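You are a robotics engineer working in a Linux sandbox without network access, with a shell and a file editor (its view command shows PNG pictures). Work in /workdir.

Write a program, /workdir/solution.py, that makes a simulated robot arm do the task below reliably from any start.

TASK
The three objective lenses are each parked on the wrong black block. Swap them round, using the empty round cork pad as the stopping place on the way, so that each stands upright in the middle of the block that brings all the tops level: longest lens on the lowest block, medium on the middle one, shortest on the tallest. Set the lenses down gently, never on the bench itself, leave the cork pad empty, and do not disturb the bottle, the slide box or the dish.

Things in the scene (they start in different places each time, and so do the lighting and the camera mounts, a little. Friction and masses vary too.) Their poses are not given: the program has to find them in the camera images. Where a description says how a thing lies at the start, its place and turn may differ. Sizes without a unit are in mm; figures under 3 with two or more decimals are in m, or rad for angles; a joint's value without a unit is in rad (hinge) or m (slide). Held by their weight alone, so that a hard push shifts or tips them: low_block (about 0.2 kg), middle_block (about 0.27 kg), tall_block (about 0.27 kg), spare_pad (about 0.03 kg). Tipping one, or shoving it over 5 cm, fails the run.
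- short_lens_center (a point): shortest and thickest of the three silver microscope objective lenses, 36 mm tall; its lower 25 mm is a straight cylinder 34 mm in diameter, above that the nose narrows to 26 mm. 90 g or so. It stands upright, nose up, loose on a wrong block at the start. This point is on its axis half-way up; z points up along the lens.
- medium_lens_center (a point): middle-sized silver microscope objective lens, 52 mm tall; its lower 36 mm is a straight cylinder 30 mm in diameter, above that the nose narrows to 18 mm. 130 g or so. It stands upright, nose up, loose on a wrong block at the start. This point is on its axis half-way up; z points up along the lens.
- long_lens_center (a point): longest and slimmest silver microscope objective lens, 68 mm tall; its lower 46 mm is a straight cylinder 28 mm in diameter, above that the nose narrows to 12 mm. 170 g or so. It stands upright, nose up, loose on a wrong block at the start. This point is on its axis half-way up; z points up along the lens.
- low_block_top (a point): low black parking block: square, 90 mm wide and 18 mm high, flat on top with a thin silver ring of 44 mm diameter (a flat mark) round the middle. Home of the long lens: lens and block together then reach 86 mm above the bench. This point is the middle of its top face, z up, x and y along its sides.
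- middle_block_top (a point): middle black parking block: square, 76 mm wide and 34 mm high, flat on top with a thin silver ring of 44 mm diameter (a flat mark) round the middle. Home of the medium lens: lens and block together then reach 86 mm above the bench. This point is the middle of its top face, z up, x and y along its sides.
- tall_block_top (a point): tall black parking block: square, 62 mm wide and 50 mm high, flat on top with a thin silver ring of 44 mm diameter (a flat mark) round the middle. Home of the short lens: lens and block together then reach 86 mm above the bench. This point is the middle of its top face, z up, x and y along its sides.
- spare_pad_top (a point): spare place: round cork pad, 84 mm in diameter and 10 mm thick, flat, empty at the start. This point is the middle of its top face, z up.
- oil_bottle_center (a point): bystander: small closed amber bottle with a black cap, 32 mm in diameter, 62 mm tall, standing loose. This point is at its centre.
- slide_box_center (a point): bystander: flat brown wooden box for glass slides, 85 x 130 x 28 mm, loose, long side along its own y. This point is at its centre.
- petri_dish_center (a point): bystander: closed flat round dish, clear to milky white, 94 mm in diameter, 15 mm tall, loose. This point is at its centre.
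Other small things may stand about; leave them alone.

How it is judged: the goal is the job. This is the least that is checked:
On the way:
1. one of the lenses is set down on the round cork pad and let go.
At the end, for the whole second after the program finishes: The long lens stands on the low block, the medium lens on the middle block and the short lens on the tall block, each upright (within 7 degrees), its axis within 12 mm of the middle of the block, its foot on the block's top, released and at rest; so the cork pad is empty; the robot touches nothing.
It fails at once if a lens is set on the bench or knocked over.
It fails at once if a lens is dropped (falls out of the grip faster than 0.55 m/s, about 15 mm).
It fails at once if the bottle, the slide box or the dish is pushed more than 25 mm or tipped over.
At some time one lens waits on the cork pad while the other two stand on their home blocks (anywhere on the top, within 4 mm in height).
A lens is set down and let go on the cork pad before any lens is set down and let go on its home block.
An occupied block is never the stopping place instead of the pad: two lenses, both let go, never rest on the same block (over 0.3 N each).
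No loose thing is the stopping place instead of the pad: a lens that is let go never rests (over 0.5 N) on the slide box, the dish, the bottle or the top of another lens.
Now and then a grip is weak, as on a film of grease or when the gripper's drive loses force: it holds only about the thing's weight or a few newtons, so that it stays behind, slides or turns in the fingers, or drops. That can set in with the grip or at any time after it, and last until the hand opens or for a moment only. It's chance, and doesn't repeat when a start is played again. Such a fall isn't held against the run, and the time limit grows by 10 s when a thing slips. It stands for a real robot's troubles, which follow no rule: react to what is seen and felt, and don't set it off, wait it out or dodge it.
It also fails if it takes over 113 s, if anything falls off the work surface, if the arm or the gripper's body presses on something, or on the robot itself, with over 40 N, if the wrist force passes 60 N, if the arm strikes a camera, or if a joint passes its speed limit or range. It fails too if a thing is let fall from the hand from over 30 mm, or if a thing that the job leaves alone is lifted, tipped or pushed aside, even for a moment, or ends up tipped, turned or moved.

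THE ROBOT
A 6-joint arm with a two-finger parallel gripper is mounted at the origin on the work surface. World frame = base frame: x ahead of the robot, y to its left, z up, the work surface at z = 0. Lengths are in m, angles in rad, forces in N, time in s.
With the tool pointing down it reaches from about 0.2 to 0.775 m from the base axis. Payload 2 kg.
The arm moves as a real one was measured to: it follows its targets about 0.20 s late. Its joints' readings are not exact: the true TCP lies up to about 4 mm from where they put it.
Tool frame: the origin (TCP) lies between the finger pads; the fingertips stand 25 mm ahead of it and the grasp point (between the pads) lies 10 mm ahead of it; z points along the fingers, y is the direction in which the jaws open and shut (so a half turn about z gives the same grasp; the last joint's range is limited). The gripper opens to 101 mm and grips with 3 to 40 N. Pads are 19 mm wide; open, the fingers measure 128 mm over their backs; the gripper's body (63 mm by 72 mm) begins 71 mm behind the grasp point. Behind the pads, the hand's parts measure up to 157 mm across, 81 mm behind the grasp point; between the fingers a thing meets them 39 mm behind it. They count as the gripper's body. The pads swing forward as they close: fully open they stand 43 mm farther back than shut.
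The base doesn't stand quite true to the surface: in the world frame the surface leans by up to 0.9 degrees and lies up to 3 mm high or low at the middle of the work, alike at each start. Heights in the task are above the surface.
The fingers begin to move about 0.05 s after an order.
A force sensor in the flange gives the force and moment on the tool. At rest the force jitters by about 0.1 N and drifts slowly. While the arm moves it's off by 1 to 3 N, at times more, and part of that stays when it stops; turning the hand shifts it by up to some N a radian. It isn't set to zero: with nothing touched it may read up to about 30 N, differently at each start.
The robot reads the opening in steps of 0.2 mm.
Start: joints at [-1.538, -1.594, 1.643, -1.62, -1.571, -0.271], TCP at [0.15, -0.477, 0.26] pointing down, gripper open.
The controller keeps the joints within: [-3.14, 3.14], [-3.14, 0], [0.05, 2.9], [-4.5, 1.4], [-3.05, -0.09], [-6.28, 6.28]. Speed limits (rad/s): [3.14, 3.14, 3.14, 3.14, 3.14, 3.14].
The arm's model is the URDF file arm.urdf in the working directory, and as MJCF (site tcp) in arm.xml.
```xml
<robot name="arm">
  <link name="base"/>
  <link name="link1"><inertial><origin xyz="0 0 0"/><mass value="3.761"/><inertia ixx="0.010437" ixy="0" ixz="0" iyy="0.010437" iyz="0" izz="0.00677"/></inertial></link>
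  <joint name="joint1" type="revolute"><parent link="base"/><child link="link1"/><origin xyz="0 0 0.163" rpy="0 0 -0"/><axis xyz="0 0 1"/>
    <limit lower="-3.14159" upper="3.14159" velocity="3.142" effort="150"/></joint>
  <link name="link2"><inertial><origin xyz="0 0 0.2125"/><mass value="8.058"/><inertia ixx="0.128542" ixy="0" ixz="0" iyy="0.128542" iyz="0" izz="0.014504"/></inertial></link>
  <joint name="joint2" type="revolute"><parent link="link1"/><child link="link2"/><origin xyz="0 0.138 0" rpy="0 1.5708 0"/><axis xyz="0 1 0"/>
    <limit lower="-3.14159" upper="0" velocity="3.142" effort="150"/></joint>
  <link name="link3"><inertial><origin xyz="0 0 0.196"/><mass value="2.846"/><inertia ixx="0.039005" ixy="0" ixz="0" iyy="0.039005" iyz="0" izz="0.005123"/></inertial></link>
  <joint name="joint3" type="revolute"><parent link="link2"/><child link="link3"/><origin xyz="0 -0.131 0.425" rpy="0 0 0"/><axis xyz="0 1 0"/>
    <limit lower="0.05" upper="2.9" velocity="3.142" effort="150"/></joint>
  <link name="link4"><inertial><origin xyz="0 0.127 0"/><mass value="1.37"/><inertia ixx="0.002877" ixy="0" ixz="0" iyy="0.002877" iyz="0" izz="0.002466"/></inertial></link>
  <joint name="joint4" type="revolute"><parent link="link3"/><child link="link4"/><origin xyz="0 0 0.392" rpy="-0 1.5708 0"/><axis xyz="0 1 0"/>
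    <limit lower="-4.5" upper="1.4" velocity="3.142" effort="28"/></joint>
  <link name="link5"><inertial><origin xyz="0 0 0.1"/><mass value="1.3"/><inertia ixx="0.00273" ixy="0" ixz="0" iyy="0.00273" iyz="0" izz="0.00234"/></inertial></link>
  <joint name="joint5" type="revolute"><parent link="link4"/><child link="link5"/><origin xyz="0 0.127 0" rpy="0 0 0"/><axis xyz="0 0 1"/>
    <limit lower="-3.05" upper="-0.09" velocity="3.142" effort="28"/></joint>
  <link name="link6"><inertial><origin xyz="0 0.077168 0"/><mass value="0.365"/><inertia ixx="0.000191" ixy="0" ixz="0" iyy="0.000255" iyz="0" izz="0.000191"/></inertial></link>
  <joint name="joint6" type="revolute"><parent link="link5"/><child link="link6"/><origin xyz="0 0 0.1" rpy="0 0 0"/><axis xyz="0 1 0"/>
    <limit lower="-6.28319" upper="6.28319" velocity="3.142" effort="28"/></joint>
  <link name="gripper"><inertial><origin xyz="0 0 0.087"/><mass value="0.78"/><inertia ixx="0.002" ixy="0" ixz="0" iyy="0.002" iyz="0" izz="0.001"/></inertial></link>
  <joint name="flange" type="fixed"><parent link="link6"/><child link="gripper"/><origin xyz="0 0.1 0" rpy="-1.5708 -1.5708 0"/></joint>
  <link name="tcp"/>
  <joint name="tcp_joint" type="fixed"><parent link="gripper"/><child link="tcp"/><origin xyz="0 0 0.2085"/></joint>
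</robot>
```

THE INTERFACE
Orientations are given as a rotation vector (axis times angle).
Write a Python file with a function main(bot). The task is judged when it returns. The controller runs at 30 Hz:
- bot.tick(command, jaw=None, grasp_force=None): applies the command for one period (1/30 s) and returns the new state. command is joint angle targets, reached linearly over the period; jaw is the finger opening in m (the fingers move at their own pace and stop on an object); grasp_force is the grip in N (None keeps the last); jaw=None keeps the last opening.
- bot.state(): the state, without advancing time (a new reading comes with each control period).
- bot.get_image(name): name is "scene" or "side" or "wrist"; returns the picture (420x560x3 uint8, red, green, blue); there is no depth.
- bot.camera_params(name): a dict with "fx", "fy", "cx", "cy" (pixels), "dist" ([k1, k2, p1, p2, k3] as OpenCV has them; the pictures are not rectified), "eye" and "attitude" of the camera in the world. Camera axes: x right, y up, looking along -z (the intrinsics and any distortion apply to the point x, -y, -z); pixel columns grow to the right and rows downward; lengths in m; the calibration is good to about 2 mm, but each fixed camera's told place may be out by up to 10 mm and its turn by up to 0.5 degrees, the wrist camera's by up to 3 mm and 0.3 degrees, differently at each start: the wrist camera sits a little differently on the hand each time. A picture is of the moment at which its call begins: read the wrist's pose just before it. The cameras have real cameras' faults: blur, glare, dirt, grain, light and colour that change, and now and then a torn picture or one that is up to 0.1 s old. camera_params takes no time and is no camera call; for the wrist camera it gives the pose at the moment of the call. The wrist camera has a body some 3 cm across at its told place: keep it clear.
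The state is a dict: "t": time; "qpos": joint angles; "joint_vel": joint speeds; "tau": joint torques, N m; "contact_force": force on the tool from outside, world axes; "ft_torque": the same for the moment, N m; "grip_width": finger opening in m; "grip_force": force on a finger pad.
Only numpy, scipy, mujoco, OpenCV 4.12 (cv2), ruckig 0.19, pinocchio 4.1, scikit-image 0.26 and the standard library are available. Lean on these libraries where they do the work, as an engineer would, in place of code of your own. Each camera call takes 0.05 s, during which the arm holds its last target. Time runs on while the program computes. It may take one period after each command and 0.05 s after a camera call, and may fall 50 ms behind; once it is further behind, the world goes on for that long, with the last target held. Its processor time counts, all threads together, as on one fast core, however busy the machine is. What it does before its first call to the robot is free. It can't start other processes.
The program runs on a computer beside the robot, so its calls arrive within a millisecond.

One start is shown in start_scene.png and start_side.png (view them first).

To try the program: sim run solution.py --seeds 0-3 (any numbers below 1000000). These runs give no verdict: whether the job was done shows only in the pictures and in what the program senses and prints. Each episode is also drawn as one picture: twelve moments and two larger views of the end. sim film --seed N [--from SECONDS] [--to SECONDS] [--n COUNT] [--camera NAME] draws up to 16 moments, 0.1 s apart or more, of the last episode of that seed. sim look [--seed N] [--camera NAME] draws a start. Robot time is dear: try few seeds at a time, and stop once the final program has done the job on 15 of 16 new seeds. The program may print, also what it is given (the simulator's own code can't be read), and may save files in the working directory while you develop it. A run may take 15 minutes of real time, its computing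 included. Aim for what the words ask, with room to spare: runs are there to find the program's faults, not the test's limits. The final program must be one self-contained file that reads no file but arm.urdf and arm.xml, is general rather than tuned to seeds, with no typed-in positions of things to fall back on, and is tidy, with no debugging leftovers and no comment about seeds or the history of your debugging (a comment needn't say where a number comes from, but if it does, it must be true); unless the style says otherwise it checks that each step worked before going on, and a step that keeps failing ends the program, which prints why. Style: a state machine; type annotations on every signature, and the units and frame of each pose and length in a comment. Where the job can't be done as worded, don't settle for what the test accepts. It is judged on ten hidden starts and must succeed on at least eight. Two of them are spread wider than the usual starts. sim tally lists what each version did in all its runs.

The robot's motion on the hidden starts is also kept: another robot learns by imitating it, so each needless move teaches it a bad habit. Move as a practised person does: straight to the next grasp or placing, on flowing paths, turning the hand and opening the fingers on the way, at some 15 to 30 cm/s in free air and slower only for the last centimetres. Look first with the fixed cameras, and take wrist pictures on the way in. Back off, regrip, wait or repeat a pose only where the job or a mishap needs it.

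View /workdir/start_scene.png

View /workdir/start_side.png

```bash
cd /workdir; ls -la; cat arm.xml; sim --help; sim run --help; sim look --help; sim film --help; nproc; python -V
```

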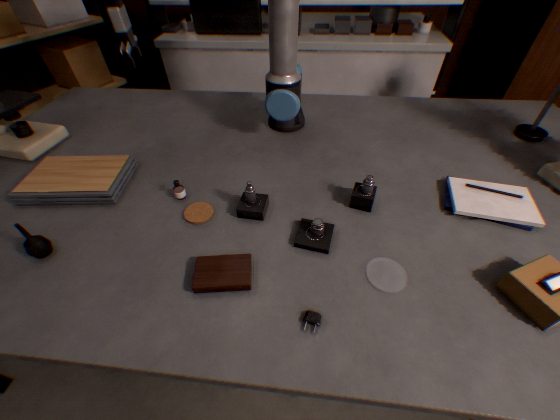

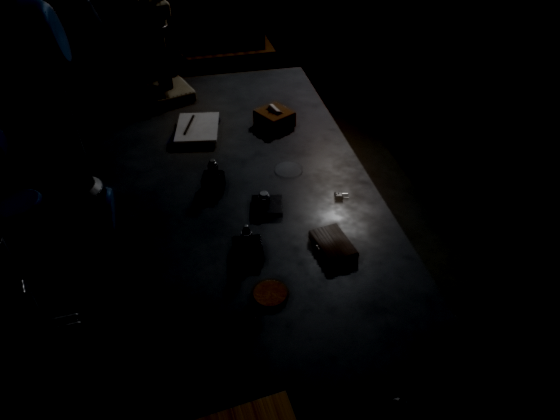

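```text
total 384
drwxr-xr-x  3 agent agent   4096 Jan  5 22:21 .
drwxr-xr-x 23 root  root    4096 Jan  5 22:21 ..
-rw-r--r--  1 agent agent   2854 Jan  1  1970 arm.urdf
-rw-r--r--  1 agent agent   1909 Jan  1  1970 arm.xml
drwxr-xr-x  2 agent agent   4096 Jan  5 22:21 pics
-rw-r--r--  1 agent agent 286781 Jan  1  1970 start_scene.png
-rw-r--r--  1 agent agent  78255 Jan  1  1970 start_side.png
<mujoco model="arm">
  <compiler angle="radian" eulerseq="XYZ"/>
  <worldbody>
    <body name="link1" pos="0 0 0.163" euler="0 0 -0">
      <joint name="joint1" axis="0 0 1" range="-3.14159 3.14159" armature="2.91"/>
      <inertial pos="0 0 0" mass="3.761" fullinertia="0.010437 0.010437 0.00677 0 0 0"/>
      <body name="link2" pos="0 0.138 0" euler="0 1.5708 0">
        <joint name="joint2" axis="0 1 0" range="-3.14159 0" armature="2.91"/>
        <inertial pos="0 0 0.2125" mass="8.058" fullinertia="0.128542 0.128542 0.014504 0 0 0"/>
        <body name="link3" pos="0 -0.131 0.425" euler="0 0 0">
          <joint name="joint3" axis="0 1 0" range="0.05 2.9" armature="2.58"/>
          <inertial pos="0 0 0.196" mass="2.846" fullinertia="0.039005 0.039005 0.005123 0 0 0"/>
          <body name="link4" pos="0 0 0.392" euler="-0 1.5708 0">
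            <joint name="joint4" axis="0 1 0" range="-4.5 1.4" armature="0.302"/>
            <inertial pos="0 0.127 0" mass="1.37" fullinertia="0.002877 0.002877 0.002466 0 0 0"/>
            <body name="link5" pos="0 0.127 0" euler="0 0 0">
              <joint name="joint5" axis="0 0 1" range="-3.05 -0.09" armature="0.297"/>
              <inertial pos="0 0 0.1" mass="1.3" fullinertia="0.00273 0.00273 0.00234 0 0 0"/>
              <body name="link6" pos="0 0 0.1" euler="0 0 0">
                <joint name="joint6" axis="0 1 0" range="-6.28319 6.28319" armature="0.292"/>
                <inertial pos="0 0.077168 0" mass="0.365" fullinertia="0.000191 0.000255 0.000191 0 0 0"/>
                <body name="gripper" pos="0 0.1 0" euler="-1.5708 -1.5708 0">
                  <inertial pos="0 0 0.087" mass="0.78" diaginertia="0.002 0.002 0.001"/>
                  <site name="tcp" pos="0 0 0.2085"/>
                </body>
              </body>
            </body>
          </body>
        </body>
      </body>
    </body>
  </worldbody>
</mujoco>usage: sim [-h] {run,look,film,tally} ...

positional arguments:
  {run,look,film,tally}

options:
  -h, --help            show this help message and exit
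usage: sim run [-h] [--seeds SEEDS] [--film] program

positional arguments:
  program

options:
  -h, --help     show this help message and exit
  --seeds SEEDS
  --film
usage: sim look [-h] [--seed SEED] [--camera CAMERA]

options:
  -h, --help       show this help message and exit
  --seed SEED
  --camera CAMERA
usage: sim film [-h] [--seed SEED] [--from START] [--to STOP] [--n N]
                [--camera CAMERA]

options:
  -h, --help       show this help message and exit
  --seed SEED
  --from START
  --to STOP
  --n N
  --camera CAMERA
4
Python 3.13.15
```

```bash
cd /workdir; mkdir -p data; cat > probe.py <<'E'
import numpy as np, cv2, pickle, time
def main(bot):
    out={}
    for n in ("scene","side","wrist"):
        p=bot.camera_params(n); print(n,p)
        out[n]=(p,[bot.get_image(n) for _ in range(3)])
    s=bot.state(); print(s); out['state']=s
    pickle.dump(out,open(f"data/probe_{int(time.time()*1000)}.pkl","wb"))
E
time sim run probe.py --seeds 0-1; ls data pics; time sim look --seed 2; sim look --seed 2 --camera side; ls pics
```

```text
seed 0: ran (1.75 s)
  peaks (forces smoothed over 0.04 s; joint_speed as a share of its limit): {'wrist_N': 0.02, 'joint_speed': 0.0}
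  printed:
    scene {'fx': 288.3222222222222, 'fy': 288.3222222222222, 'cx': 279.5, 'cy': 209.5, 'dist': array([-0.0091,  0.0116,  0.    ,  0.    ,  0.    ]), 'eye': array([1.08481683, 0.13470932, 0.59457643]), 'attitude': array([0.5573106 , 0.66948136, 1.6716837 ])}
    side {'fx': 469.06125000000003, 'fy': 469.06125000000003, 'cx': 279.5, 'cy': 209.5, 'dist': array([0., 0., 0., 0., 0.]), 'eye': array([ 0.42542501, -0.92255664,  0.85224169]), 'attitude': array([ 0.89102321, -0.08327448, -0.17343465])}
    wrist {'fx': 342.44, 'fy': 342.04625000000004, 'cx': 282.32625, 'cy': 209.6225, 'dist': array([-5.458e-02,  6.029e-02,  8.000e-05,  9.400e-04, -1.958e-02]), 'eye': array([ 0.15349036, -0.573403  ,  0.40875493]), 'attitude': array([-0.09062213,  0.58983628, -2.78109596])}
    {'t': 0.45, 'qpos': array([-1.538304, -1.5939  ,  1.6434  , -1.6203  , -1.5708  , -0.271296]), 'joint_vel': array([ 1.08761499e-04, -1.87267492e-04,  4.88611412e-04, -8.85016032e-04,
            2.93017313e-04,  7.58969940e-05]), 'tau': array([ 1.93236436e-01, -2.18458458e+01, -2.24953307e+01, -2.38169536e+00,
           -2.38315064e-03,  2.91148020e-03]), 'contact_force': array([  7.78072724,  14.53879392, -24.38219673]), 'ft_torque': array([ 0.4928721 , -0.02572126,  0.13030888]), 'grip_force': 0.0, 'grip_width': 0.100794}
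seed 1: ran (1.75 s)
  peaks (forces smoothed over 0.04 s; joint_speed as a share of its limit): {'wrist_N': 0.02, 'joint_speed': 0.0}
  printed:
    scene {'fx': 288.3222222222222, 'fy': 288.3222222222222, 'cx': 279.5, 'cy': 209.5, 'dist': array([-0.0091,  0.0116,  0.    ,  0.    ,  0.    ]), 'eye': array([1.08914673, 0.11424965, 0.55245409]), 'attitude': array([0.59118188, 0.66985556, 1.60817582])}
    side {'fx': 469.06125000000003, 'fy': 469.06125000000003, 'cx': 279.5, 'cy': 209.5, 'dist': array([0., 0., 0., 0., 0.]), 'eye': array([ 0.42517169, -0.90856799,  0.86707115]), 'attitude': array([ 0.87906689, -0.06774576, -0.20811093])}
    wrist {'fx': 342.44, 'fy': 342.04625000000004, 'cx': 282.32625, 'cy': 209.6225, 'dist': array([-5.458e-02,  6.029e-02,  8.000e-05,  9.400e-04, -1.958e-02]), 'eye': array([ 0.15348932, -0.57340314,  0.40875451]), 'attitude': array([-0.09062213,  0.58983628, -2.78109596])}
    {'t': 0.45, 'qpos': array([-1.538304, -1.5939  ,  1.6434  , -1.6203  , -1.5708  , -0.271296]), 'joint_vel': array([-2.25951616e-04, -8.81973631e-05, -2.01071527e-04, -4.20803399e-04,
            8.06181122e-04,  6.44553849e-04]), 'tau': array([ 1.78291161e-01, -2.18406436e+01, -2.24896372e+01, -2.38453112e+00,
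           -1.35616522e-02, -1.37871123e-03]), 'contact_force': array([  2.12166436, -14.03228979,  -6.09606812]), 'ft_torque': array([ 0.03416138, -0.00746622,  0.03332809]), 'grip_force': 0.0, 'grip_width': 0.100794}
2 run
data:
probe_1799187907285.pkl
probe_1799187907463.pkl

pics:
picture: /workdir/pics/look_1.png
picture: /workdir/pics/look_2.png
look_1.png
look_2.png

real	0m5.642s
user	0m0.031s
sys	0m0.007s

real	0m2.451s
user	0m0.023s
sys	0m0.011s
```

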